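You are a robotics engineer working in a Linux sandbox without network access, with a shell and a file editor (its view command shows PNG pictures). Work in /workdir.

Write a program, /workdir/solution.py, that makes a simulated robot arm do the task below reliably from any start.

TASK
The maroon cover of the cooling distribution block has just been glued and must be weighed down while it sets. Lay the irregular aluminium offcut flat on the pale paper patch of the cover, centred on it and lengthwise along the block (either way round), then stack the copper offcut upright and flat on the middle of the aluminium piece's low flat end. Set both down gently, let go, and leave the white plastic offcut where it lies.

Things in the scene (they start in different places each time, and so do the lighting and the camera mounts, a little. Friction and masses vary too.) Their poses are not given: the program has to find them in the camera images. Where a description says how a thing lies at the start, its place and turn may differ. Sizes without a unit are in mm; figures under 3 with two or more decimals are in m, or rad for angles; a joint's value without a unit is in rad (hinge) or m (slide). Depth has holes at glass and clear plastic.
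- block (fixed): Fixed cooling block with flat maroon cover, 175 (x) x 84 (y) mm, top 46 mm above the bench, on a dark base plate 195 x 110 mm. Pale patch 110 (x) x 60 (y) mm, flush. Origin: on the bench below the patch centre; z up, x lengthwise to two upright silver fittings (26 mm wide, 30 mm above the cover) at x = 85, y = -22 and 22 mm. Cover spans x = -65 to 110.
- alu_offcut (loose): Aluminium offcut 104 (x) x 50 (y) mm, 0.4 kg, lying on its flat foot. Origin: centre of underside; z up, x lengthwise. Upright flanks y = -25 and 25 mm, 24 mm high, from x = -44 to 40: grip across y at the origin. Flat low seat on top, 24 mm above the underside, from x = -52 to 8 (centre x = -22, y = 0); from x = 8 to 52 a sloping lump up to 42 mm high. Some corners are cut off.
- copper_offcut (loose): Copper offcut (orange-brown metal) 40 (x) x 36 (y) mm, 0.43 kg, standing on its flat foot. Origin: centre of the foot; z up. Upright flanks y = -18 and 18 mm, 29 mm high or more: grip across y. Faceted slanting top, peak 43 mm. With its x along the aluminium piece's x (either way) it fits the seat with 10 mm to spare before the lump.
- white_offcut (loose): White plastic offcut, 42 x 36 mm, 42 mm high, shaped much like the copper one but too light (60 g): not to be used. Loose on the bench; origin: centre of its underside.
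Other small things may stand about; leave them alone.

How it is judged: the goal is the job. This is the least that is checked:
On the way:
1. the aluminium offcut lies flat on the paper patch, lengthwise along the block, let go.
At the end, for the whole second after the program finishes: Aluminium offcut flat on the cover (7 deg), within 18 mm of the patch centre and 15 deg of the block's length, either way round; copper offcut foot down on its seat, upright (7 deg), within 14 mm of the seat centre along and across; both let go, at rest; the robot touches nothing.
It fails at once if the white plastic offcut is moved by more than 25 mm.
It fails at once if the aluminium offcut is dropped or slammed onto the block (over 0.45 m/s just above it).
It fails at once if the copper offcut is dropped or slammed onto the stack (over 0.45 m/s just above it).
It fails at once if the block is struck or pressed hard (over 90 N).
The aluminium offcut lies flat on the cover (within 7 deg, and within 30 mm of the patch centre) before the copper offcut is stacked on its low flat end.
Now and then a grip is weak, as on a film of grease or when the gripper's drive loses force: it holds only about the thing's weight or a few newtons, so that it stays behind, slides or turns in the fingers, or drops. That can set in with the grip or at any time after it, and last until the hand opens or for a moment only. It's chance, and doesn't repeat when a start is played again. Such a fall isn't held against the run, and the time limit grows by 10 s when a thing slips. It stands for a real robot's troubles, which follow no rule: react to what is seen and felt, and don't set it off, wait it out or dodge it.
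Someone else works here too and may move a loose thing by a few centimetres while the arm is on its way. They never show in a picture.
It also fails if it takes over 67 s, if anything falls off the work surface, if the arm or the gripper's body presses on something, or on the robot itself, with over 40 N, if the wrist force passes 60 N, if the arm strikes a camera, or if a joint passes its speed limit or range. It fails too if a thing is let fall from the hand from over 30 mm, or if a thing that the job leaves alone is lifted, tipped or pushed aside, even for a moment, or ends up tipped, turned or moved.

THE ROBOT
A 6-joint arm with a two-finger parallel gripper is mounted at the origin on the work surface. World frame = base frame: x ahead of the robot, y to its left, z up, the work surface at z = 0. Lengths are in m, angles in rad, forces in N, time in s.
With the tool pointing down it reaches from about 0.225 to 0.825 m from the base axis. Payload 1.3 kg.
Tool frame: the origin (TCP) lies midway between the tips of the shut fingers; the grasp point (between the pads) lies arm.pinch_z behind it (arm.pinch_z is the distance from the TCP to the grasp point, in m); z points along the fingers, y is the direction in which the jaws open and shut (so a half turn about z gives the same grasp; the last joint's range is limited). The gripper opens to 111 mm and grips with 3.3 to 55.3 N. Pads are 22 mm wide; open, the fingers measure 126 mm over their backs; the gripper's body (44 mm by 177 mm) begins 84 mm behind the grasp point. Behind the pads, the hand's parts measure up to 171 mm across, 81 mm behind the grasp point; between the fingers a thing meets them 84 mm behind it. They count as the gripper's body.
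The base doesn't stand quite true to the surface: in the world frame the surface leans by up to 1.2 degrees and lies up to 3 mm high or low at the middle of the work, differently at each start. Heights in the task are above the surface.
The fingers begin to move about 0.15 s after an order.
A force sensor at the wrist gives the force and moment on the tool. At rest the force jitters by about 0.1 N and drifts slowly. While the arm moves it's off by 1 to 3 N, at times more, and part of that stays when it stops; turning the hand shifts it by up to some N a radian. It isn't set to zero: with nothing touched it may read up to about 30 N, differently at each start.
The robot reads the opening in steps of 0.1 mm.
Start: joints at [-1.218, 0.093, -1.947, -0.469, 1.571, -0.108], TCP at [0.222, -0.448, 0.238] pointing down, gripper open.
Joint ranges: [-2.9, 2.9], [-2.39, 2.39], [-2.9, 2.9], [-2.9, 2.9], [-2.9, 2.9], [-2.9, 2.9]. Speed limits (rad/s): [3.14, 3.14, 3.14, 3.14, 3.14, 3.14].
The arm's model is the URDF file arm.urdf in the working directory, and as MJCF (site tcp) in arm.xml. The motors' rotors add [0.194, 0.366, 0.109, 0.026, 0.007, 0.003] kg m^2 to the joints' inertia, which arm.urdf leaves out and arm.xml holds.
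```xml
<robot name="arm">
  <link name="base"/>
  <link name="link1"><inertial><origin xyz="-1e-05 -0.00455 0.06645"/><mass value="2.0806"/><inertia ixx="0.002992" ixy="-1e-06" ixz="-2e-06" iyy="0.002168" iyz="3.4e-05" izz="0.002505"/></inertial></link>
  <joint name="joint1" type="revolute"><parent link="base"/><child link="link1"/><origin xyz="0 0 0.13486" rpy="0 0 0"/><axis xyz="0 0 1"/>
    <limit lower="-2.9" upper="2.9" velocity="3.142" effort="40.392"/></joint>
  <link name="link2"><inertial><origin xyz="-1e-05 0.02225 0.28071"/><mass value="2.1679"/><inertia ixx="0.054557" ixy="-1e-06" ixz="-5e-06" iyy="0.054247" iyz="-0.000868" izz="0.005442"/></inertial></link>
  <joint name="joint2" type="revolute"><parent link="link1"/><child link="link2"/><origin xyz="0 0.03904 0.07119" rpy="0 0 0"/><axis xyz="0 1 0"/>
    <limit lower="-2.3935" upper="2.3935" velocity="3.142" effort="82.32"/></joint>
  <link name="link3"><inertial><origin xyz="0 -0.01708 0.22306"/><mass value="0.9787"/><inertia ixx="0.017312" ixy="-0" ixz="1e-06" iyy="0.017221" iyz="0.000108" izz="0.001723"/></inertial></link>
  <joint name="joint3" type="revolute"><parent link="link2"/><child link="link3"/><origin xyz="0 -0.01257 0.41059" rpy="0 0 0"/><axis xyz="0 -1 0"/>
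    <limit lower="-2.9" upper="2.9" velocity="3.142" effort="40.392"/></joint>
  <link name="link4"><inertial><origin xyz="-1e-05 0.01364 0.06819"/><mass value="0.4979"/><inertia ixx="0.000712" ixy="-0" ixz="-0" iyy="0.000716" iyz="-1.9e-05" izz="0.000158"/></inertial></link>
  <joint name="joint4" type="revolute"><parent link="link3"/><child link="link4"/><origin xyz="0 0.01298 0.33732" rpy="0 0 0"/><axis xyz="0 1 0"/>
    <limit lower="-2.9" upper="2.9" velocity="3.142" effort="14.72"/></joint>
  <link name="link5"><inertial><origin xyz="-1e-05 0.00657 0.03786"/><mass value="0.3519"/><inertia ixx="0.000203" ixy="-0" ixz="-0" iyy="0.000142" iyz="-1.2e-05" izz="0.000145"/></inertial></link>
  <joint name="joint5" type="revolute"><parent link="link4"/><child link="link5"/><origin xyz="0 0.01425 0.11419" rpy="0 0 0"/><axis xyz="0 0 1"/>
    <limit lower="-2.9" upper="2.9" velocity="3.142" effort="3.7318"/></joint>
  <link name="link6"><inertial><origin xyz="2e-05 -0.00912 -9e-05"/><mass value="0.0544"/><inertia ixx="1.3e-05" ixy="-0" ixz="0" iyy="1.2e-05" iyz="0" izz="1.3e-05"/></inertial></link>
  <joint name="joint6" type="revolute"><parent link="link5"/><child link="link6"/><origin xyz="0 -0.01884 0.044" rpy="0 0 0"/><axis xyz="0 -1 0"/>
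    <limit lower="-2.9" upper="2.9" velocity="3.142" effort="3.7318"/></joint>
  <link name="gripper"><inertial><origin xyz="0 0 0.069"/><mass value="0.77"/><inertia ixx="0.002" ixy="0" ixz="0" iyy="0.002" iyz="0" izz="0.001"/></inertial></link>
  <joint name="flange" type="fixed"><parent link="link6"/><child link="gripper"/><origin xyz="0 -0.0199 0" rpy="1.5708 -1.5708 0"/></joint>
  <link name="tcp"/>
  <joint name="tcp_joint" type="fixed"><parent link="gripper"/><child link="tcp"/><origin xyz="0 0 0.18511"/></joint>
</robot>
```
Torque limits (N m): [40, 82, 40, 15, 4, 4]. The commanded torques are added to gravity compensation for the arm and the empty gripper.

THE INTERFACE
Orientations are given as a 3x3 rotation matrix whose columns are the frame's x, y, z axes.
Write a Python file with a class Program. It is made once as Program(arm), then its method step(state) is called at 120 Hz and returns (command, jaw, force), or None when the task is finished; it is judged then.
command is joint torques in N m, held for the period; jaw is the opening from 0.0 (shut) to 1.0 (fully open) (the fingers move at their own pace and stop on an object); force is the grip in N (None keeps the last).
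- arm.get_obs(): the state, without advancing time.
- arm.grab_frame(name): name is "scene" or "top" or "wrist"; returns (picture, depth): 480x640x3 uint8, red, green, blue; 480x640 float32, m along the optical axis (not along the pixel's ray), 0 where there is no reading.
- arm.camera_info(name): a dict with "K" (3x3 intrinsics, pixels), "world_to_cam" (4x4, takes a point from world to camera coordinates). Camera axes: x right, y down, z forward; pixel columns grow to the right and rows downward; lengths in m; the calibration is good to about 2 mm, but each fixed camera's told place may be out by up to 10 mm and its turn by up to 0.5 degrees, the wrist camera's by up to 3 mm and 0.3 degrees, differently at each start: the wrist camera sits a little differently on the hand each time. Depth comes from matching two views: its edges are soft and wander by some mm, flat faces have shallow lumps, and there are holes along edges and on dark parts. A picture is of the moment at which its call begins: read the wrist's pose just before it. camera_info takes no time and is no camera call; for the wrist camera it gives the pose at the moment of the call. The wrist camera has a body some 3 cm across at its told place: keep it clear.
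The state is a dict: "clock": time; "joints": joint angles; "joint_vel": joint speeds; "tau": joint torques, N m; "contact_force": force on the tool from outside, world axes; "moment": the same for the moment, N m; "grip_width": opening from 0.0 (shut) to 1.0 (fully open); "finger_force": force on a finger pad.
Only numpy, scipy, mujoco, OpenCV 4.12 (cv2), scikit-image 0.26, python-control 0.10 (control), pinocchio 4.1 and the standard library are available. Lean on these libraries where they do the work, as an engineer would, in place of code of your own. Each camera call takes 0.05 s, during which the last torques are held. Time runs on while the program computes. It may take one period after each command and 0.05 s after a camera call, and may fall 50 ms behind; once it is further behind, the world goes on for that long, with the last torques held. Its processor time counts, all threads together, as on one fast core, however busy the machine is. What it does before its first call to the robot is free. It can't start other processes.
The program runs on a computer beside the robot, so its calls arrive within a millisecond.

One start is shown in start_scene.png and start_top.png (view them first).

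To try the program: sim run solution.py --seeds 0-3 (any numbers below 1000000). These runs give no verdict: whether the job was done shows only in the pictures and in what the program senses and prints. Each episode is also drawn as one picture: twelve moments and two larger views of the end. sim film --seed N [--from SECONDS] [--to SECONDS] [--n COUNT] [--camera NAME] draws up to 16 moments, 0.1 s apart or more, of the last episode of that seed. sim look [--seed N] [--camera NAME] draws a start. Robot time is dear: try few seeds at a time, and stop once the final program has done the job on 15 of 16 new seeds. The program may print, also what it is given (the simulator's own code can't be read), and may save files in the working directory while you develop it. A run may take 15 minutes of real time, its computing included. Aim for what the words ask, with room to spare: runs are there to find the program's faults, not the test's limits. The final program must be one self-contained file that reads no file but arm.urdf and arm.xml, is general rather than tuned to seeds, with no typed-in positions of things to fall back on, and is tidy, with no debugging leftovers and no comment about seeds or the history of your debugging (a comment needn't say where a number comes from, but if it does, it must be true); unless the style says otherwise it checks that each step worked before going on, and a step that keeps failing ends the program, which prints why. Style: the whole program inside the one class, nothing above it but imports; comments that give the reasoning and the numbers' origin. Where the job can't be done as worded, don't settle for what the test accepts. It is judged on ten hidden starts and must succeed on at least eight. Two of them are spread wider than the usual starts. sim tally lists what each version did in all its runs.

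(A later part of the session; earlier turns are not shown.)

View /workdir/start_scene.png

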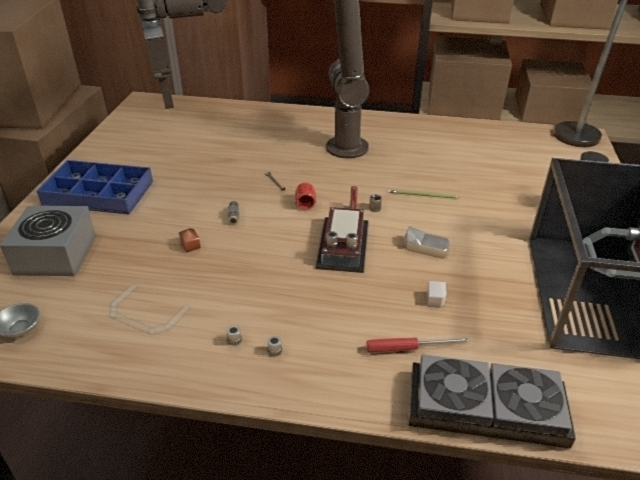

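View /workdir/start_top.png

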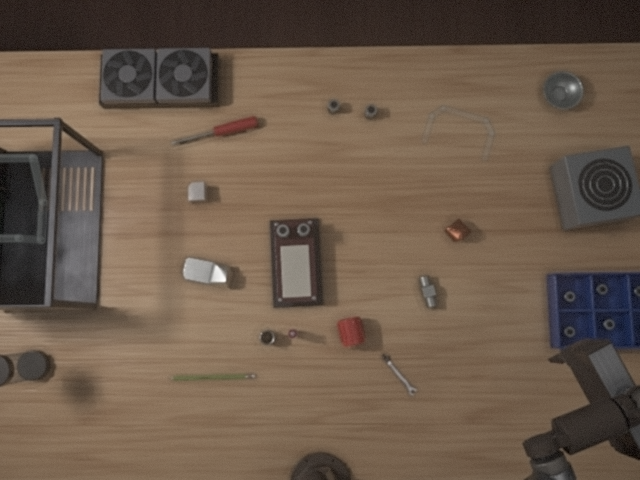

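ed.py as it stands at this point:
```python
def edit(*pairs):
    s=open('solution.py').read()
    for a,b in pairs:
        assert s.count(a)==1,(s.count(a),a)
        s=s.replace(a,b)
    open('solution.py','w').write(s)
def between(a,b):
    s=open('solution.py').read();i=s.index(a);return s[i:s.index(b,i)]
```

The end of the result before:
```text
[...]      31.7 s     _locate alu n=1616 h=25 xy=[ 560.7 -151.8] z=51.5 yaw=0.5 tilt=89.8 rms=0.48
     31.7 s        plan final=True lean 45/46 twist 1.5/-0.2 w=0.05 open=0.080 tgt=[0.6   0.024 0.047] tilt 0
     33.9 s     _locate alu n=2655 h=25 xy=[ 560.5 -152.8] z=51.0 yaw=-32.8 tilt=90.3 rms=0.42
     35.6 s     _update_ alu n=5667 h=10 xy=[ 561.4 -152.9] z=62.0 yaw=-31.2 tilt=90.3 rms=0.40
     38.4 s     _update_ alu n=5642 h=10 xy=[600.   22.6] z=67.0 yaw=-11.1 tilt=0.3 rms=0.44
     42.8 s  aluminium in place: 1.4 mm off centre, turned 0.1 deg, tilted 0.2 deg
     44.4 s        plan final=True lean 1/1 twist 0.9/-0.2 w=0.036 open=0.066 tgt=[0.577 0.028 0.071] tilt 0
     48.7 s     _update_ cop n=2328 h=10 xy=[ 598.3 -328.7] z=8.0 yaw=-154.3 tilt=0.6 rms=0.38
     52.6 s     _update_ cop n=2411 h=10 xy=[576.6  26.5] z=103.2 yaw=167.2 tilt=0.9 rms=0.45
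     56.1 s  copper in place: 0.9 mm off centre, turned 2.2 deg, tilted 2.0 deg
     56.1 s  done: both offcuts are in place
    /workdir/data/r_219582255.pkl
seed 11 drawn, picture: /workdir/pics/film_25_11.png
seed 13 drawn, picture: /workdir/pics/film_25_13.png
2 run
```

```bash
cd /workdir; sed -n 1,500p solution.py; wc -l solution.py; awk 'length>110' solution.py | wc -l; python3 -m pyflakes solution.py
```

```text
import itertools
from collections import deque
from types import SimpleNamespace

import cv2
import mujoco
import numpy as np
from scipy.interpolate import CubicSpline
from scipy.spatial.transform import Rotation


class Program:
    """Weighs the glued cover down: aluminium offcut on the patch, copper offcut on its seat.

    The top camera says roughly where things are. The wrist camera gives full poses, by fitting
    polyhedra to its depth: before a grip, in the hand and after letting go. The job is a
    generator that sets the joint reference and yields once a period; step() servoes to it.
    Poses are 4x4 matrices in the world frame. Units are m, rad, N and s unless stated.
    """

    class Retry(Exception):
        """A step went wrong, the hand is empty, and the piece can be tried again."""

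    class GiveUp(Exception):
        """The job cannot go on."""

    DT = 1 / 120
    TRIES = 6             # per piece; more would not fit in the time allowed

    # The angles are read behind springy gears with play (measured: about 1100 N m/rad at joint
    # 1), the speeds at the motors. KP stays far below the gears' stiffness and KD_MOTOR below
    # rotor inertia / DT, or the joints ring. KD_LINK damps the links' swing on the gears.
    KP = np.array([280.0, 650.0, 380.0, 90.0, 16.0, 14.0])
    KD_MOTOR = np.array([14.0, 28.0, 9.0, 2.0, 0.3, 0.15])
    KD_LINK = np.array([10.0, 14.0, 6.0, 0.8, 0.1, 0.0])
    # The integral ignores small errors, or it hunts: most where gravity leaves the play open.
    DEADBAND = np.array([2.0, 0.5, 0.5, 0.5, 3.0, 3.0]) / 1000
    # Friction, rounded from logged free motion: dry, its growth with the load, and viscous.
    DRY = np.array([1.5, 3.8, 1.4, 0.55, 0.1, 0.11])
    DRY_PER_LOAD = 0.18
    VISCOUS = np.array([1.2, 1.3, 0.9, 0.7, 0.3, 0.33])

    JOINT_LIMITS = np.array([2.8, 2.3, 2.8, 2.8, 2.8, 2.3])  # joint 6: camera clear of the arm
    JOINT_SPEED = 2.0     # peak planned; the limit is 3.14
    JAW_SPAN = 0.111
    GRIP_FORCE = 45.0     # ten times a piece's weight
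    TRAVEL_HEIGHT = 0.14  # fingertips above the finished stack (46 + 24 + 43 mm)
    WRIST_HEIGHT = 0.125  # least for the wrist's joints: clears things as tall as the fittings
    MAX_LEAN = np.radians(52)  # half a quarter turn, and a little
    COVER_HEIGHT = 0.046
    SEAT = (-0.022, 0.0, 0.024)
    LEVEL = np.radians(4)  # a fitted tilt below this is taken for noise
    GOOD_FIT = 0.0013     # rms distance from the points to the model

    def __init__(self, arm):
        self.arm = arm
        cv2.setNumThreads(1)
        self.model = mujoco.MjModel.from_xml_path("arm.xml")
        self.data = mujoco.MjData(self.model)

        # Shapes in mm. Main sizes are from the task; the cut corners, the facets and the base
        # plate's height are read off wrist-camera depth.
        prism, box = self._prism, self._box
        lump_foot = [(8, 25), (40, 25), (52, 12), (52, -25), (8, -25)]
        self.alu = self._solid(
            [prism([(-52, -15), (-52, 20), (-46, 25), *lump_foot, (-44, -25)], 24),
             prism(lump_foot, 24) + [(48, -16, 42), (46, 10, 40), (20, -20, 33), (20, 18, 34)]],
            name="aluminium", size=(0.104, 0.050), mass=0.40)
        shoulders = [(20, -18, 29.5), (20, 18, 29), (-13, 18, 35), (-20, 11, 37), (-20, -18, 35)]
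        self.copper = self._solid(
            [shoulders + [(x, y, 0) for x, y, _ in shoulders] + [(-4.5, 2, 43)]],
            name="copper", size=(0.040, 0.036), mass=0.43)
        self.block = self._solid([box(-65, 110, 42, 46), box(-75, 120, 55, 8), box(72, 98, 35, 76)])
        # The grasp point goes to the centre of mass (the lump puts the aluminium's at x = 4 mm),
        # so that a weak grip has little reason to let the piece swing.
        # The grips across y are the task's; the others are for a piece that has fallen.
        across_y, across_x = self._down(0), self._down(np.pi / 2)
        self.alu.grips = (self._grips((4, 0, 16.5), across_y, 0.050, cost=0)
                          + self._grips((-16, 0, 16.5), across_y, 0.050, cost=0.6)
                          + self._grips((24, 0, 16.5), across_y, 0.050, cost=0.6)
                          + self._grips((-8, 0, 12), self._rotation((np.pi / 2, 0, 0)), 0.024, cost=1))
        self.copper.grips = (self._grips((0, 0, 18.5), across_y, 0.036, cost=0)
                             + self._grips((0, 0, 18.5), across_x, 0.040, cost=1))

        self.bench = None             # plane z = a x + b y + c, as the wrist camera sees it
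        self.top_view = None
        self.top_error = np.zeros(3)  # takes the top camera's points to the wrist camera's
        self.wrist_error = 0.0        # of the wrist camera's told place, along the jaws

        self.state = self.q_ref = self.last_state = None
        self.v_ref, self.a_ref, self.integral = np.zeros((3, 6))
        self.opening = self.JAW_SPAN
        self.payload = 0.0
        self.recent_forces = deque(maxlen=20)  # about one swing of the arm on its gears
        self.job = self._job()

    def step(self, state):
        self.state = state
        self.recent_forces.append(state["contact_force"])
        if self.q_ref is None:
            self.q_ref, self.last_state = np.array(state["joints"]), state
        try:
            next(self.job)
        except StopIteration:
            return None
        except self.GiveUp as reason:
            self._say(f"stopped: {reason}")
            return None
        # Pictures and fits take time, so the servo reads the state afresh.
        return self._servo(self.arm.get_obs()), self.opening / self.JAW_SPAN, self.GRIP_FORCE

    def _say(self, text):
        print(f"{self.state['clock']:5.1f} s  {text}")

    # ---------------------------------------------------------------- the job

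    def _job(self):
        yield
        yield from self._find_block()
        for _ in range(self.TRIES):
            yield from self._put(self.alu)
            if (yield from self._put(self.copper)):
                self._say("done: both offcuts are in place")
                return
        raise self.GiveUp("the aluminium offcut does not stay on the patch")

    def _put(self, piece):
        """Move a piece until it is seen in place. False if the aluminium needs redoing first."""
        reason = None
        for attempt in range(self.TRIES + 1):
            try:
                view = yield from self._find(piece)
                if self._must_wait(piece):
                    if self._lowest(piece, piece.pose) < self.COVER_HEIGHT / 2:
                        self._say("the aluminium has been shifted: laying it again")
                        return False
                elif self._in_place(piece):
                    shift, turn, tilt = self._misplacement(piece)
                    self._say(f"{piece.name} in place: {shift * 1e3:.1f} mm off centre, turned "
                              f"{np.degrees(turn):.1f} deg, tilted {np.degrees(tilt):.1f} deg")
                    return True
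                if attempt < self.TRIES:
                    yield from self._transfer(piece, view)
                    reason = "it does not end up in place"
            except self.Retry as error:
                reason = str(error)
                self._say(f"{piece.name}: {reason}")
        raise self.GiveUp(f"{piece.name} offcut failed {self.TRIES} times: {reason}")

    def _transfer(self, piece, view):
        plan = yield from self._pick(piece, view)
        target = plan.target
        from_goal = np.linalg.inv(self._goal(piece)) @ target
        yield from self._carry(piece, target)
        if plan.final:  # the picture from above the goal may have shown it elsewhere
            target = self._goal(piece) @ from_goal
            if self._must_wait(piece):
                target = self._pose(self._free_spot(piece, view)[:3, 3], target[:3, :3])
                yield from self._carry(piece, target)
        yield from self._set_down(piece, target)

    def _must_wait(self, piece):
        """The copper stays off the block while the aluminium is clearly out of place."""
        return piece is self.copper and not self._in_place(self.alu, slack=1.5)

    def _goal(self, piece):
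        if piece is self.alu:
            return self.block.pose @ self._pose((0, 0, self.COVER_HEIGHT))
        return self._levelled(self.alu.pose) @ self._pose(self.SEAT)

    def _misplacement(self, piece):
        """Distance, turn (either way round) and tilt from the piece's goal."""
        error = np.linalg.inv(self._goal(piece)) @ piece.pose
        shift = max(np.hypot(*error[:2, 3]), abs(error[2, 3]) - 0.002)
        return shift, abs(self._wrap(2 * self._yaw(error))) / 2, self._tilt(piece.pose)

    def _in_place(self, piece, slack=1.0):
        """About half of what the task allows: a regrip would not do much better."""
        shift, turn, tilt = self._misplacement(piece)
        return (shift < 0.008 * slack and tilt < np.radians(6)
                and (piece is self.copper or turn < np.radians(6) * slack))

    def _find_block(self):
        self.top_view = yield from self._look("top")
        rough = self._block_pose(self.top_view)
        if rough is None:
            raise self.GiveUp("the top camera does not show the block")
        for height in (0.17, 0.21):  # the whole cover is in the picture from here up
            yield from self._move(self._hand_over(rough, height, back=0.0), speed=0.6)
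            yield from self._centre_wrist_camera()
            view = yield from self._look("wrist")
            self.bench = view.bench
            self.block.pose = self._block_pose(view)
            if self.block.pose is not None:
                self.top_error = self.block.pose[:3, 3] - rough[:3, 3]
                return
        raise self.GiveUp("the wrist camera does not show the block")

    def _centre_wrist_camera(self):
        """The open pads are symmetric about the TCP, so any offset seen is the camera's error."""
        pads = (yield from self._look("wrist")).pads
        left, right = pads[pads > 0], pads[pads < 0]
        if min(len(left), len(right)) > 30:
            self.wrist_error += np.clip((np.median(left) + np.median(right)) / 2, -0.006, 0.006)

    def _find(self, piece):
        """Measure a piece's pose: where it was last, else where the top camera suggests."""
        for source in ("last pose", "top picture", "new top picture"):
            if source == "new top picture":
                # Back to the side where the arm started, out of the top camera's way.
                yield from self._travel(self.top_view.hand)
                self.top_view = yield from self._look("top")
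                self.alu.seen_at = self.copper.seen_at = None
            if source == "last pose":
                guesses = [] if piece.pose is None else [piece.pose]
            elif source == "top picture" and piece.pose is not None:
                continue
            else:
                guesses = self._guesses(piece)
            for guess in guesses:
                view = yield from self._inspect(piece, guess)
                if view and np.linalg.norm(piece.pose[:2, 3] - guess[:2, 3]) > 0.06:
                    view = yield from self._inspect(piece, piece.pose)  # it was seen too obliquely
                if view:
                    if source != "last pose":
                        piece.seen_at = guess[:2, 3]
                    return view
        raise self.Retry("not found in the pictures")

    def _inspect(self, piece, guess):
        """Look down on a place; return the picture if the piece is in it."""
        yield from self._rise()
        self.opening = self.JAW_SPAN
        yield from self._move(self._hand_over(guess, self.TRAVEL_HEIGHT + 0.01))
        view = yield from self._look("wrist")
        found = self._locate(piece, view, guess)
        if piece is self.copper:
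            self._recheck_alu(view)
        return view if found else None

    def _pick(self, piece, view):
        """Grip a piece and raise it just clear of what it stands on; return the plan used."""
        # Look again with the fingertips just above the piece: someone may have moved it.
        standoff = self._pose((0, 0, -0.05))
        for _ in range(3):
            plan = self._plan(piece, view)
            self.opening = plan.opening
            yield from self._travel(plan.hand @ standoff)
            planned_for = piece.pose
            view = yield from self._look("wrist")
            if not self._locate(piece, view, planned_for):
                raise self.Retry("it is no longer under the hand")
            shift, angle = self._difference(piece.pose, planned_for)
            if shift < 0.005 and angle < np.radians(7):
                break
            self._say(f"{piece.name} is not where it was seen: aiming again")
        else:
            raise self.Retry("it keeps moving")

        piece.in_hand = np.linalg.inv(plan.hand) @ self._levelled(planned_for)
        hand = self._levelled(piece.pose) @ np.linalg.inv(piece.in_hand)
        if (yield from self._move(hand, speed=0.12, stop=self._force_guard(9.0))):
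            yield from self._move(self._hand_ref() @ standoff)
            raise self.Retry("a finger met something on the way down")
        yield from self._set_jaws(0.0)
        piece.held_width, piece.pick_opening = self._width(), plan.opening
        piece.pick_height = self._height(hand[:3, 3])
        if abs(piece.held_width - plan.width) > 0.003:
            yield from self._let_go(plan.opening)
            raise self.Retry(f"the jaws closed to {piece.held_width * 1e3:.1f} mm")

        # From 12 mm up, a grip that fails has done no harm and is simply made again.
        self.payload = piece.mass
        yield from self._move(self._pose((0, 0, 0.012)) @ hand)
        view = yield from self._look("wrist")
        shift, angle = self._update_in_hand(piece, view)
        if shift > 0.006 or angle > np.radians(7) or self._grip_weak():
            yield from self._put_back(piece)
            raise self.Retry("it slipped as it was lifted")
        return plan

    def _carry(self, piece, target):
        """Take the held piece over a target, no higher than need be, so that a fall stays small."""
        def raised(hand, height):
            return self._pose((0, 0, max(height - self._lowest(piece, hand @ piece.in_hand), 0))) @ hand

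        start, end = self._hand_ref(), target @ np.linalg.inv(piece.in_hand)
        free, tallest = self._survey_way(piece, start[:2, 3], end[:2, 3])
        low = 0.025  # clears the thin things that the top camera's depth cannot show
        high = max(low, tallest + 0.016)
        way = [raised(start, high), raised(end, high)]
        if tallest > 0 and free * self._difference(start, end)[0] > 0.06 and self._lean(start) < 0.1:
            first, last = self._hand_coordinates(start), self._hand_coordinates(end)
            last[2] = first[2]
            before_block = self._hand_pose(first + free * (last - first))
            way[:1] = raised(start, low), raised(before_block, low), raised(before_block, high)
        for hand in way[:-1]:
            if (yield from self._move(hand, speed=0.25, stop=self._grip_weak)):
                yield from self._put_back(piece)
                raise self.Retry("the grip gave way while it was carried")
        # On the last leg there is nowhere better to put it than the target.
        yield from self._move(way[-1], speed=0.25, stop=self._jaws_empty)
        view = yield from self._check_grip(piece)
        if piece is self.copper:
            self._recheck_alu(view)

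    def _put_back(self, piece):
        """Lower a badly held piece, straight down, to the level it was taken from."""
        pushed = self._force_guard(8.0)
        self.payload = 0.0
        if not self._jaws_empty():
            hand = self._hand_ref()
            hand[2, 3] -= self._height(hand[:3, 3]) - piece.pick_height
            yield from self._move(hand, speed=0.15, stop=lambda: pushed() or self._jaws_empty())
        piece.pose = self._hand() @ piece.in_hand
        if not self._jaws_empty():
            yield from self._let_go(piece.pick_opening)

    def _check_grip(self, piece):
        """Make sure that the piece is still held, and see how it sits."""
        piece.pose = self._hand() @ piece.in_hand
        view = yield from self._look("wrist")
        shift, angle = self._update_in_hand(piece, view)
        if self._jaws_empty():
            self.payload = 0.0
            yield from self._rise()
            raise self.Retry("it fell from the hand")
        if shift > 0.006 or angle > np.radians(7):
            self._say(f"{piece.name} has slipped in the hand: allowing for it")
        return view

    def _set_down(self, piece, target):
        """Lower the held piece until it is felt to stand, then let go."""
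        for _ in range(3):
            hand = target @ np.linalg.inv(piece.in_hand)
            near, beyond = (self._pose((0, 0, gap)) @ hand for gap in (0.007, -0.012))
            above = hand.copy()
            above[2, 3] = max(self._hand_ref()[2, 3], near[2, 3])
            shift, angle = self._difference(above, self._hand_ref())
            if shift > 0.004 or angle > self.LEVEL:
                yield from self._move(above)
            touched = ((yield from self._move(near, speed=0.08, stop=self._force_guard(7.0)))
                       or (yield from self._move(beyond, speed=0.022, stop=self._touchdown_guard())))
            self.q_ref = np.array(self.state["joints"])  # stop pressing
            self.integral[:] = 0
            piece.pose = self._hand() @ piece.in_hand
            # A touch too early, or none, means that the piece has slipped on the way down.
            if not touched or self._hand()[2, 3] - hand[2, 3] > 0.005:
                yield from self._check_grip(piece)
            if touched and self._difference(piece.pose, target)[1] < np.radians(10):
                yield from self._let_go(piece.held_width + 0.024)
                return
            yield from self._move(self._pose((0, 0, 0.008)) @ self._hand_ref())
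        raise self.GiveUp(f"the {piece.name} offcut does not come to stand: not letting it fall")

    def _let_go(self, opening):
        self.payload = 0.0
        yield from self._set_jaws(opening)
        yield from self._move(self._hand_ref() @ self._pose((0, 0, -0.05)), speed=0.2)

    # ---------------------------------------------------------------- planning

    def _plan(self, piece, view):
        """Choose a grip and a target together: the hand as upright as may be, with room for it.

        An upright piece is gripped from straight above. For one that has fallen askew or on its
        side, the hand shares the tilt between picking up and setting down.
        """
        pose, now = self._levelled(piece.pose), self._hand_ref()
        obstacles = self._obstacles(piece, view)
        grips = [grip for grip in piece.grips if self._lean(pose @ grip.pose) < self.MAX_LEAN]
        for final, targets in self._targets(piece, view):
            options = []
            for grip, target in itertools.product(grips, targets):
                pick, place = pose @ grip.pose, target @ grip.pose
                # On the block the jaws must open sideways, away from the lump and the fittings.
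                lengthwise = final and abs(place[:3, 1] @ self.block.pose[:3, 0]) > 0.5
                if self._lean(place) < self.MAX_LEAN and not lengthwise:
                    camera_low = max(-pick[2, 0], -place[2, 0], 0)
                    cost = (grip.cost + camera_low + 3 * (self._lean(pick) ** 2 + self._lean(place) ** 2)
                            + 0.05 * (self._wrist_cost(pick, now) + self._wrist_cost(place, pick)))
                    # A narrower opening gets into a tighter place, but needs a better aim.
                    options += [(cost + penalty, grip.width, grip.width + spare, target, pick, place)
                                for spare, penalty in ((0.03, 0), (0.016, 0.4), (0.008, 0.9))]
            for _, width, opening, target, pick, place in sorted(options, key=lambda option: option[0]):
                if (self._reachable(pick) and self._has_room(pick, opening, obstacles)
                        and self._reachable(place)
                        and (final or self._has_room(place, width + 0.03, obstacles))):
                    return SimpleNamespace(hand=pick, width=width, opening=opening, target=target,
                                           final=final)
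        raise self.Retry("it lies so that no grip can set it on its foot")

    def _grips(self, point, rotation, width, cost):
        """Hand poses all round a jaw axis through a point (mm), also 7 mm short to clear the bench."""
        return [SimpleNamespace(
                    pose=self._pose(np.array(point) / 1000, rotation) @ self._turn(z=flip)
                    @ self._turn(y=np.radians(pitch)) @ self._pose((0, 0, self.arm.pinch_z - short)),
                    width=width, cost=cost + 50 * short)
                for flip, pitch, short in itertools.product((0, np.pi), range(0, 360, 15), (0, 0.007))]

    def _targets(self, piece, view):
        """Poses to set a piece down in, best kind first, each kind with whether it is the goal."""
        quarters = np.arange(4) * np.pi / 2
        if not self._must_wait(piece):
            yield True, [self._goal(piece) @ self._turn(z=turn) for turn in quarters]
        spot = self._free_spot(piece, view)
        yield False, [spot @ self._turn(z=turn) for turn in np.arange(8) * np.pi / 4]
        # Halfway from upside down: the aluminium on its flat end, the copper on any side.
        # It is turned across the arm, where the hand can lean both ways.
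        across = [spot @ self._turn(z=yaw) for yaw in (-1.5, 1.5)]
        sides = [self._turn(y=-np.pi / 2) @ self._turn(z=turn)
                 for turn in (quarters if piece is self.copper else [0])]
        # Failing that, it is only turned across the arm, lying as it does.
        axis = piece.pose[:3, 0 if piece is self.alu else 2]
        as_it_lies = self._turn(z=-np.arctan2(axis[1], axis[0])) @ self._pose(rotation=piece.pose[:3, :3])
        for attitudes in (sides, [as_it_lies]):
            poses = [place @ attitude for place in across for attitude in attitudes]
            yield False, [self._pose((0, 0, -self._lowest(piece, pose))) @ pose for pose in poses]

    def _free_spot(self, piece, view):
        """The nearest clear place on the bench within easy reach, its x away from the robot."""
        others = view.points[self._loose(view, piece.pose, 0.3, [piece])][:, :2]
        taken = cKDTree(np.vstack([self._standing()[:, :2], others, self.alu.pose[:2, 3]]))
        reach, bearing = np.mgrid[0.42:0.63:0.02, -0.5:0.51:0.04].reshape(2, -1)
        spots = np.c_[reach * np.cos(bearing), reach * np.sin(bearing)]
        room = taken.query(spots, k=[8])[0][:, 0]  # the eighth nearest, to pass over stray points
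        best = np.argmin(np.linalg.norm(spots - piece.pose[:2, 3], axis=1) - 20 * np.minimum(room, 0.09))
        rotation = self._rotation(self._swing((0, 0, 1), self._up())) @ self._rotation((0, 0, bearing[best]))
        return self._pose((*spots[best], self.bench @ (*spots[best], 1)), rotation)

    def _obstacles(self, piece, view):
        """Points on all else near a piece, filled down to the bench: upright sides are not seen."""
        around = cv2.medianBlur((view.height * view.valid).astype(np.float32), 5)
        solid = view.valid & (view.height < around + 0.008)  # not a lone point in the air
        points, height = view.points[::3, ::3], view.height[::3, ::3]
        near = solid[::3, ::3] & (np.linalg.norm(points - piece.pose[:3, 3], axis=2) < 0.25)
        near[near] = self._distance(piece, points[near]) > 0.005
        points, height = points[near], height[near]
        return np.vstack([points] + [points[height > drop] - (0, 0, drop)
                                     for drop in np.arange(0.012, 0.09, 0.012)])

    def _has_room(self, hand, opening, obstacles):
        """Whether the open hand can come in to a pose with 2 mm or more to spare."""
        x, y, z = self._apply(np.linalg.inv(hand), obstacles).T
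        body = (z < -0.085) & (abs(x) < 0.03) & (abs(y) < 0.095)
        camera = (z < -0.14) & (abs(x - 0.05) < 0.045) & (abs(y) < 0.04)
        thickness = 0.0095 + 0.5 * np.maximum(-z - 0.05, 0)  # a finger thickens towards its root
        fingers = (z < 0.002) & (abs(x) < 0.0135) & (abs(y) < opening / 2 + thickness)
        return np.sum(body | camera | fingers) <= 4  # a stray point or two is noise

    def _hand_over(self, pose, height, back=0.02):
        """Hand above a thing and along it, set back so that the camera looks nearly straight down."""
        hands = [self._pose((*pose[:2, 3], height), self._down(self._yaw(pose) + turn))
                 @ self._pose((-back, 0, 0)) for turn in (0, np.pi)]
        return min(hands, key=lambda hand: (not self._reachable(hand),
                                            self._wrist_cost(hand, self._hand_ref())))

    def _wrist_cost(self, hand, start):
        """The turn from one hand pose to another, and a penalty for ending near joint 6's limit."""
        twist = self._twist(hand)
        return abs(twist - self._twist(start)) + 4 * (abs(twist) > 2)

    def _standing(self):
        """x, y and height of all that the top camera saw clear of its depth noise."""
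        return self.top_view.standing + (*self.top_error[:2], 0)

    def _survey_way(self, piece, start, end):
        """The share of a carry that is free at its start, and the height of what follows."""
        things = self._standing()
        for offcut in (self.alu, self.copper):
            if offcut.seen_at is not None:  # it has been taken from there
                things = things[np.linalg.norm(things[:, :2] - offcut.seen_at, axis=1) > offcut.radius + 0.01]
        things = things[things[:, 2] < 0.12]  # anything taller in the work area was the arm
        if piece is self.copper:
            corners = self._apply(self.alu.pose, self.alu.corners)
            things = np.vstack([things, np.c_[corners[:, :2], self._height(corners)]])
        way = np.linspace(start, end, 21)
        gap = np.linalg.norm(things[:, None, :2] - way, axis=2) - piece.radius
        # Anything but the block may have been moved by a few centimetres since.
        loose = self._distance(self.block, things) > 0.015
        passed = gap.min(axis=1) < 0.012 + 0.04 * loose
        crowded = (gap < (0.035 + 0.03 * loose)[:, None]).any(axis=0)
        free = max(crowded.argmax() - 1, 0) / 20 if crowded.any() else 1.0
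        return free, things[passed, 2].max(initial=0.0)

    # ---------------------------------------------------------------- seeing

    def _look(self, camera):
        """Colour, world points and heights above the bench, taken with the arm at rest."""
        yield from self._settle()
        hand, half_open = self._hand(), self._width() / 2
        info = self.arm.camera_info(camera)
        rgb, depth = self.arm.grab_frame(camera)
        depth = cv2.medianBlur(depth, 3)
        raw, stride = depth, 1
        if camera == "wrist":
            stride = 2  # still about 1 mm between points
            depth, raw, rgb = self._sharpen(raw)[::2, ::2], raw[::2, ::2], rgb[::2, ::2]
        to_world = np.linalg.inv(info["world_to_cam"])
1019 solution.py
0
```

```bash
cd /workdir; cat > e10.py <<'E'
from ed import *
edit(
(between('        for source in ("last pose"',"    def _pick("),'''        if piece.pose is not None:
            view = yield from self._inspect(piece, piece.pose)
        else:
            view = yield from self._search(piece)
        if view is None:
            # Back to where the arm started, out of the top camera's way, for a new picture.
            yield from self._travel(self.top_view.hand)
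            self.top_view = yield from self._look("top")
            self.alu.seen_at = self.copper.seen_at = None
            view = yield from self._search(piece)
        if view is None:
            raise self.Retry("not found in the pictures")
        return view

    def _search(self, piece):
        for guess in self._guesses(piece):
            view = yield from self._inspect(piece, guess)
            if view is not None:
                piece.seen_at = guess[:2, 3]
                return view
        return None

    def _inspect(self, piece, guess):
        """Look down on a place; return the picture if the piece is in it."""
        yield from self._rise()
        self.opening = self.JAW_SPAN
        for _ in range(2):
            yield from self._move(self._hand_over(guess, self.TRAVEL_HEIGHT + 0.01))
            view = yield from self._look("wrist")
            found = self._locate(piece, view, guess)
            if piece is self.copper:
                self._recheck_alu(view)
            if not found:
                return None
            if np.linalg.norm(piece.pose[:2, 3] - guess[:2, 3]) < 0.06:
                break
            guess = piece.pose  # it was seen too obliquely for a sure fit
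        return view

'''),
(between("        things = self._standing()\n        for offcut","        way = np.linspace"),'''        things = self._standing()
        keep = things[:, 2] < 0.12  # anything taller in the work area was the arm
        for offcut in (self.alu, self.copper):
            if offcut.seen_at is not None:  # it has been taken from there
                keep &= np.linalg.norm(things[:, :2] - offcut.seen_at, axis=1) > offcut.radius + 0.01
        things = things[keep | (self._distance(self.block, things) < 0.005)]
        other = self.alu if piece is self.copper else self.copper
        if other.pose is not None:
            corners = self._apply(other.pose, other.corners)
            things = np.vstack([things, np.c_[corners[:, :2], self._height(corners)]])
'''),
('"""About half of what the task allows: a regrip would not do much better."""','"""Flat, and within about half of the shift and turn that the task allows."""'),
)
E
python3 e10.py; sim run solution.py --seeds 100-107
```

```text
seed 100: ran (26.55 s)
  peaks (forces smoothed over 0.04 s; joint_speed as a share of its limit): {'wrist_N': 5.08, 'joint_speed': 0.62}
  printed:
     14.3 s  aluminium in place: 1.0 mm off centre, turned 1.3 deg, tilted 0.3 deg
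     25.2 s  copper in place: 1.0 mm off centre, turned 1.1 deg, tilted 1.1 deg
     25.2 s  done: both offcuts are in place
seed 101: ran (28.81 s)
  peaks (forces smoothed over 0.04 s; joint_speed as a share of its limit): {'wrist_N': 4.8, 'joint_speed': 0.44}
  printed:
     13.3 s  aluminium in place: 1.0 mm off centre, turned 0.3 deg, tilted 0.2 deg
     27.5 s  copper in place: 1.2 mm off centre, turned 0.3 deg, tilted 0.8 deg
     27.5 s  done: both offcuts are in place
seed 102: ran (26.06 s)
  peaks (forces smoothed over 0.04 s; joint_speed as a share of its limit): {'wrist_N': 5.62, 'joint_speed': 0.63}; upsets: ['alu_offcut was moved 26 mm at 2.4 s']
  printed:
     12.9 s  aluminium in place: 0.9 mm off centre, turned 0.7 deg, tilted 0.2 deg
     24.8 s  copper in place: 4.2 mm off centre, turned 1.9 deg, tilted 1.3 deg
     24.8 s  done: both offcuts are in place
seed 103: ran (22.95 s)
  peaks (forces smoothed over 0.04 s; joint_speed as a share of its limit): {'wrist_N': 4.89, 'joint_speed': 0.64}; upsets: ['alu_offcut was moved 18 mm at 1.7 s']
  printed:
     12.3 s  aluminium in place: 0.3 mm off centre, turned 0.7 deg, tilted 0.2 deg
     21.6 s  copper in place: 0.8 mm off centre, turned 0.1 deg, tilted 1.6 deg
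     21.6 s  done: both offcuts are in place
seed 104: ran (25.65 s)
  peaks (forces smoothed over 0.04 s; joint_speed as a share of its limit): {'wrist_N': 5.33, 'joint_speed': 0.4}
  printed:
     12.9 s  aluminium in place: 1.3 mm off centre, turned 0.1 deg, tilted 0.2 deg
     24.4 s  copper in place: 1.8 mm off centre, turned 1.3 deg, tilted 1.4 deg
     24.4 s  done: both offcuts are in place
seed 105: ran (25.55 s)
  peaks (forces smoothed over 0.04 s; joint_speed as a share of its limit): {'wrist_N': 5.15, 'joint_speed': 0.64}; upsets: ['alu_offcut was moved 29 mm at 2.9 s']
  printed:
     12.6 s  aluminium in place: 0.7 mm off centre, turned 0.5 deg, tilted 0.2 deg
     24.2 s  copper in place: 1.0 mm off centre, turned 0.3 deg, tilted 0.5 deg
     24.2 s  done: both offcuts are in place
seed 106: ran (27.03 s)
  peaks (forces smoothed over 0.04 s; joint_speed as a share of its limit): {'wrist_N': 5.57, 'joint_speed': 0.62}
  printed:
     14.2 s  aluminium in place: 0.7 mm off centre, turned 0.2 deg, tilted 0.3 deg
     25.7 s  copper in place: 1.7 mm off centre, turned 1.4 deg, tilted 1.5 deg
     25.7 s  done: both offcuts are in place
seed 107: ran (25.61 s)
  peaks (forces smoothed over 0.04 s; joint_speed as a share of its limit): {'wrist_N': 4.54, 'joint_speed': 0.49}
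  printed:
     12.7 s  aluminium in place: 0.6 mm off centre, turned 0.0 deg, tilted 0.3 deg
     24.3 s  copper in place: 0.9 mm off centre, turned 1.9 deg, tilted 1.0 deg
     24.3 s  done: both offcuts are in place
seed 100 drawn, picture: /workdir/pics/film_33_100.png
seed 101 drawn, picture: /workdir/pics/film_33_101.png
seed 102 drawn, picture: /workdir/pics/film_33_102.png
seed 103 drawn, picture: /workdir/pics/film_33_103.png
seed 104 drawn, picture: /workdir/pics/film_33_104.png
seed 105 drawn, picture: /workdir/pics/film_33_105.png
seed 106 drawn, picture: /workdir/pics/film_33_106.png
seed 107 drawn, picture: /workdir/pics/film_33_107.png
8 run
```

```bash
cd /workdir; sim run solution.py --seeds 108-115; python3 -c "
import cv2,glob,numpy as np
I=[cv2.imread(glob.glob(f'pics/film_*_{s}.png')[0]) for s in range(100,116)]
im=[cv2.putText(i[675:1005,130:470].copy(),str(100+k),(5,25),0,.8,(0,255,255),2) for k,i in enumerate(I)]
cv2.imwrite('m.png',np.vstack([np.hstack(im[i:i+4]) for i in (0,4,8,12)]))"; sim tally
```

View /workdir/m.png

```text
seed 108: ran (27.23 s)
  peaks (forces smoothed over 0.04 s; joint_speed as a share of its limit): {'wrist_N': 5.41, 'joint_speed': 0.64}; upsets: ['alu_offcut was moved 27 mm at 1.4 s']
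  printed:
     12.7 s  aluminium in place: 0.9 mm off centre, turned 0.2 deg, tilted 0.1 deg
     25.9 s  copper in place: 0.5 mm off centre, turned 0.3 deg, tilted 1.9 deg
     25.9 s  done: both offcuts are in place
seed 109: ran (27.17 s)
  peaks (forces smoothed over 0.04 s; joint_speed as a share of its limit): {'wrist_N': 4.6, 'joint_speed': 0.65}
  printed:
     13.6 s  aluminium in place: 1.2 mm off centre, turned 0.9 deg, tilted 0.4 deg
     25.9 s  copper in place: 0.9 mm off centre, turned 2.5 deg, tilted 1.6 deg
     25.9 s  done: both offcuts are in place
seed 110: ran (29.18 s)
  peaks (forces smoothed over 0.04 s; joint_speed as a share of its limit): {'wrist_N': 4.19, 'joint_speed': 0.65}
  printed:
     14.2 s  aluminium in place: 2.1 mm off centre, turned 0.4 deg, tilted 0.2 deg
     27.9 s  copper in place: 1.7 mm off centre, turned 1.2 deg, tilted 0.8 deg
     27.9 s  done: both offcuts are in place
seed 111: ran (26.91 s)
  peaks (forces smoothed over 0.04 s; joint_speed as a share of its limit): {'wrist_N': 5.39, 'joint_speed': 0.39}
  printed:
     11.9 s  aluminium in place: 1.7 mm off centre, turned 0.1 deg, tilted 0.1 deg
     25.6 s  copper in place: 1.8 mm off centre, turned 0.5 deg, tilted 0.9 deg
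     25.6 s  done: both offcuts are in place
seed 112: ran (29.48 s)
  peaks (forces smoothed over 0.04 s; joint_speed as a share of its limit): {'wrist_N': 5.02, 'joint_speed': 0.65}
  printed:
     15.5 s  aluminium in place: 2.4 mm off centre, turned 0.3 deg, tilted 0.2 deg
     28.2 s  copper in place: 1.5 mm off centre, turned 1.0 deg, tilted 2.0 deg
     28.2 s  done: both offcuts are in place
seed 113: ran (23.78 s)
  peaks (forces smoothed over 0.04 s; joint_speed as a share of its limit): {'wrist_N': 5.08, 'joint_speed': 0.64}
  printed:
     11.5 s  aluminium in place: 1.0 mm off centre, turned 0.3 deg, tilted 0.2 deg
     22.5 s  copper in place: 1.1 mm off centre, turned 1.8 deg, tilted 1.1 deg
     22.5 s  done: both offcuts are in place
seed 114: ran (24.97 s)
  peaks (forces smoothed over 0.04 s; joint_speed as a share of its limit): {'wrist_N': 5.75, 'joint_speed': 0.42}
  printed:
     12.1 s  aluminium in place: 1.3 mm off centre, turned 0.2 deg, tilted 0.3 deg
     23.7 s  copper in place: 2.4 mm off centre, turned 1.2 deg, tilted 1.1 deg
     23.7 s  done: both offcuts are in place
seed 115: ran (24.89 s)
  peaks (forces smoothed over 0.04 s; joint_speed as a share of its limit): {'wrist_N': 4.62, 'joint_speed': 0.55}
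  printed:
     12.6 s  aluminium in place: 0.1 mm off centre, turned 0.3 deg, tilted 0.4 deg
     23.6 s  copper in place: 0.8 mm off centre, turned 2.5 deg, tilted 0.7 deg
     23.6 s  done: both offcuts are in place
seed 108 drawn, picture: /workdir/pics/film_41_108.png
seed 109 drawn, picture: /workdir/pics/film_41_109.png
seed 110 drawn, picture: /workdir/pics/film_41_110.png
seed 111 drawn, picture: /workdir/pics/film_41_111.png
seed 112 drawn, picture: /workdir/pics/film_41_112.png
seed 113 drawn, picture: /workdir/pics/film_41_113.png
seed 114 drawn, picture: /workdir/pics/film_41_114.png
seed 115 drawn, picture: /workdir/pics/film_41_115.png
8 run
versions 1-3: 4 runs
version 4, dbg.py: 4 runs, on seeds 2-5; peak wrist force 6 N, highest fall 0 mm, largest shift of a thing to be left alone 2 mm
version 5, inj_a.py: 1 runs, on seeds 6; peak wrist force 5 N, highest fall 64 mm, largest shift of a thing to be left alone 2 mm
version 6, inj_b.py: 1 runs, on seeds 7; peak wrist force 7 N, highest fall 20 mm, largest shift of a thing to be left alone 2 mm
version 7, inj_c.py: 1 runs, on seeds 8; peak wrist force 5 N, highest fall 17 mm, largest shift of a thing to be left alone 2 mm
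version 8, inj_a.py: 1 runs, on seeds 6; peak wrist force 5 N, highest fall 23 mm, largest shift of a thing to be left alone 2 mm
version 9, inj_b.py: 1 runs, on seeds 7; peak wrist force 4 N, highest fall 23 mm, largest shift of a thing to be left alone 2 mm
version 10, dbg.py: 6 runs, on seeds 10-15; peak wrist force 6 N, highest fall 0 mm, largest shift of a thing to be left alone 2 mm
version 11, inj_a.py: 2 runs, on seeds 11,13; peak wrist force 5 N, highest fall 10 mm, largest shift of a thing to be left alone 2 mm
version 12, inj_b.py: 1 runs, on seeds 7; peak wrist force 7 N, highest fall 0 mm, largest shift of a thing to be left alone 2 mm
version 13, inj_c.py: 1 runs, on seeds 12; peak wrist force 5 N, highest fall 0 mm, largest shift of a thing to be left alone 2 mm
version 14, inj_a.py: 2 runs, on seeds 11,13; peak wrist force 5 N, highest fall 10 mm, largest shift of a thing to be left alone 2 mm
version 15, solution.py as it stands: 16 runs, on seeds 100-115; peak wrist force 6 N, highest fall 0 mm, largest shift of a thing to be left alone 2 mm
```

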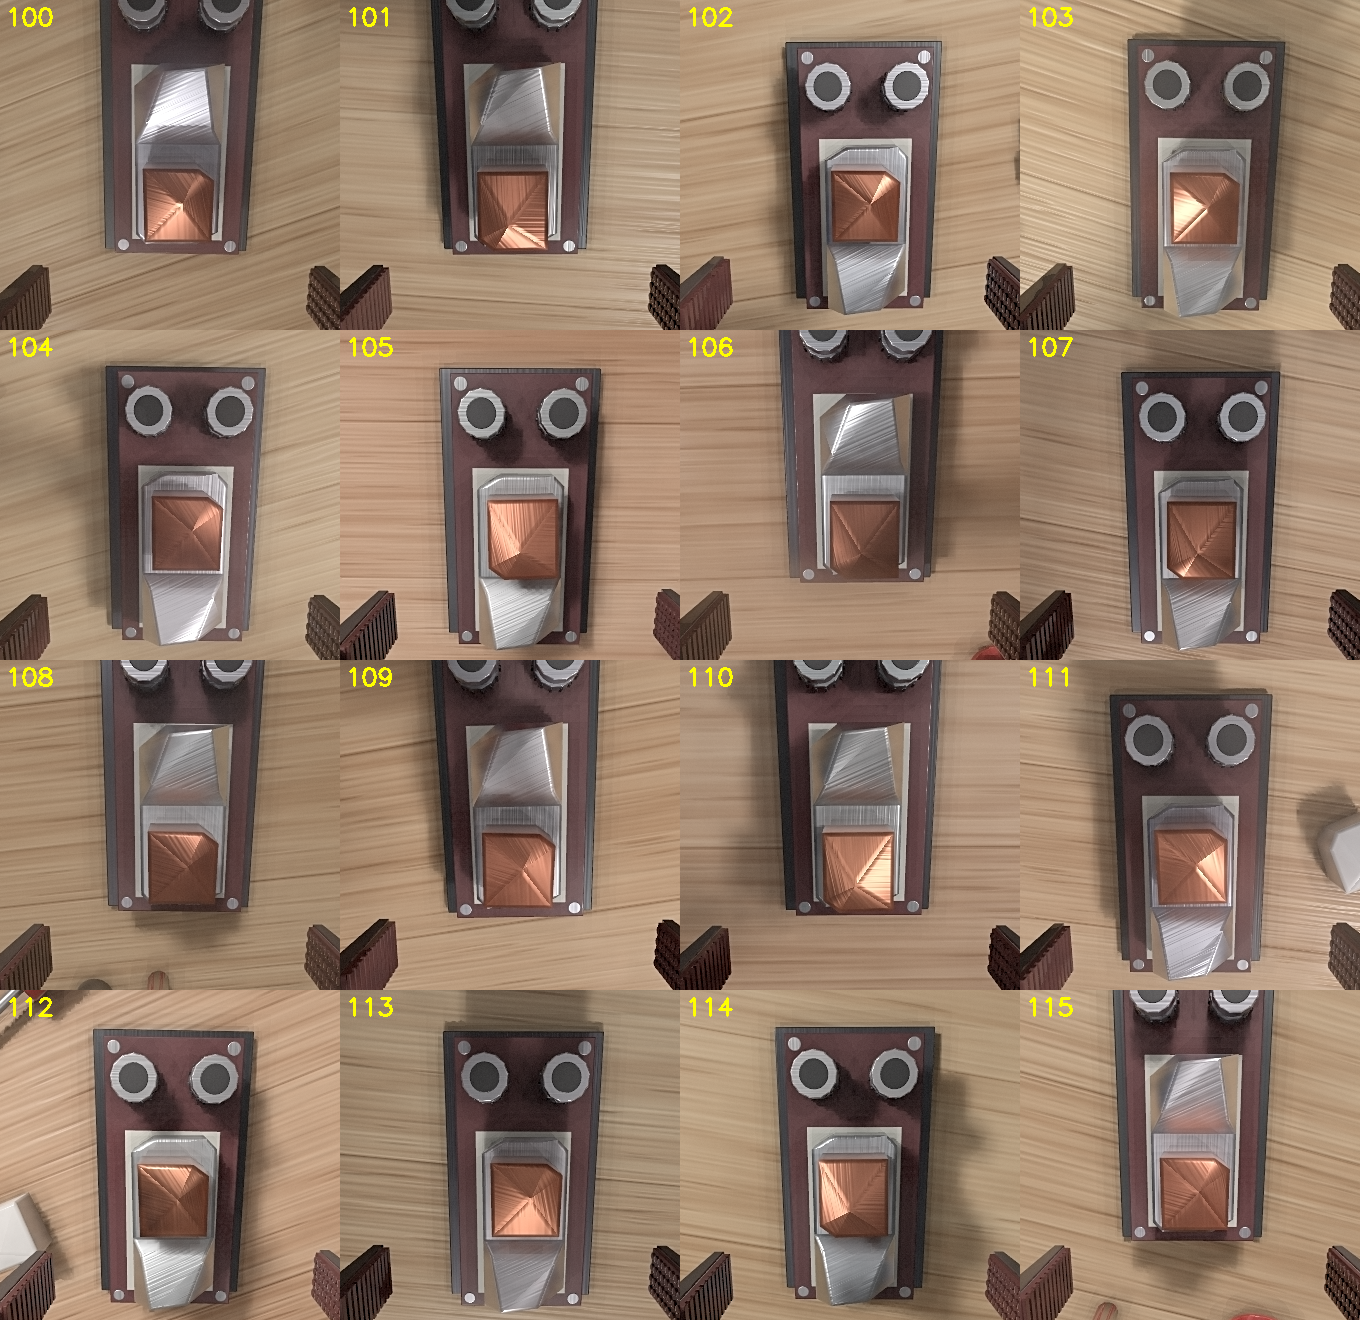

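```bash
cd /workdir; cat > idle.py <<'E'
import numpy as np
class Program:
    def __init__(s, arm): pass
    def step(s, st): return None if st['clock']>3 else (np.zeros(6),1.0,None)
E
sim run idle.py --seeds 12; sim tally | tail -4; mkdir -p dev; for f in *.py m.png data; do [ $f != solution.py ] && mv $f dev/; done; rm -rf __pycache__; ls; grep -n -i -E "seed|debug|pickle|open\(" solution.py
```

```text
seed 12: ran (4.31 s)
  peaks (forces smoothed over 0.04 s; joint_speed as a share of its limit): {'wrist_N': 3.04, 'joint_speed': 0.08}
seed 12 drawn, picture: /workdir/pics/film_42_12.png
1 run
version 13, inj_c.py: 1 runs, on seeds 12; peak wrist force 5 N, highest fall 0 mm, largest shift of a thing to be left alone 2 mm
version 14, inj_a.py: 2 runs, on seeds 11,13; peak wrist force 5 N, highest fall 10 mm, largest shift of a thing to be left alone 2 mm
version 15, solution.py as it stands: 16 runs, on seeds 100-115; peak wrist force 6 N, highest fall 0 mm, largest shift of a thing to be left alone 2 mm
version 16, idle.py: 1 runs, on seeds 12; peak wrist force 3 N, highest fall 0 mm, largest shift of a thing to be left alone 2 mm
arm.urdf
arm.xml
dev
pics
solution.py
start_scene.png
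start_top.png
```

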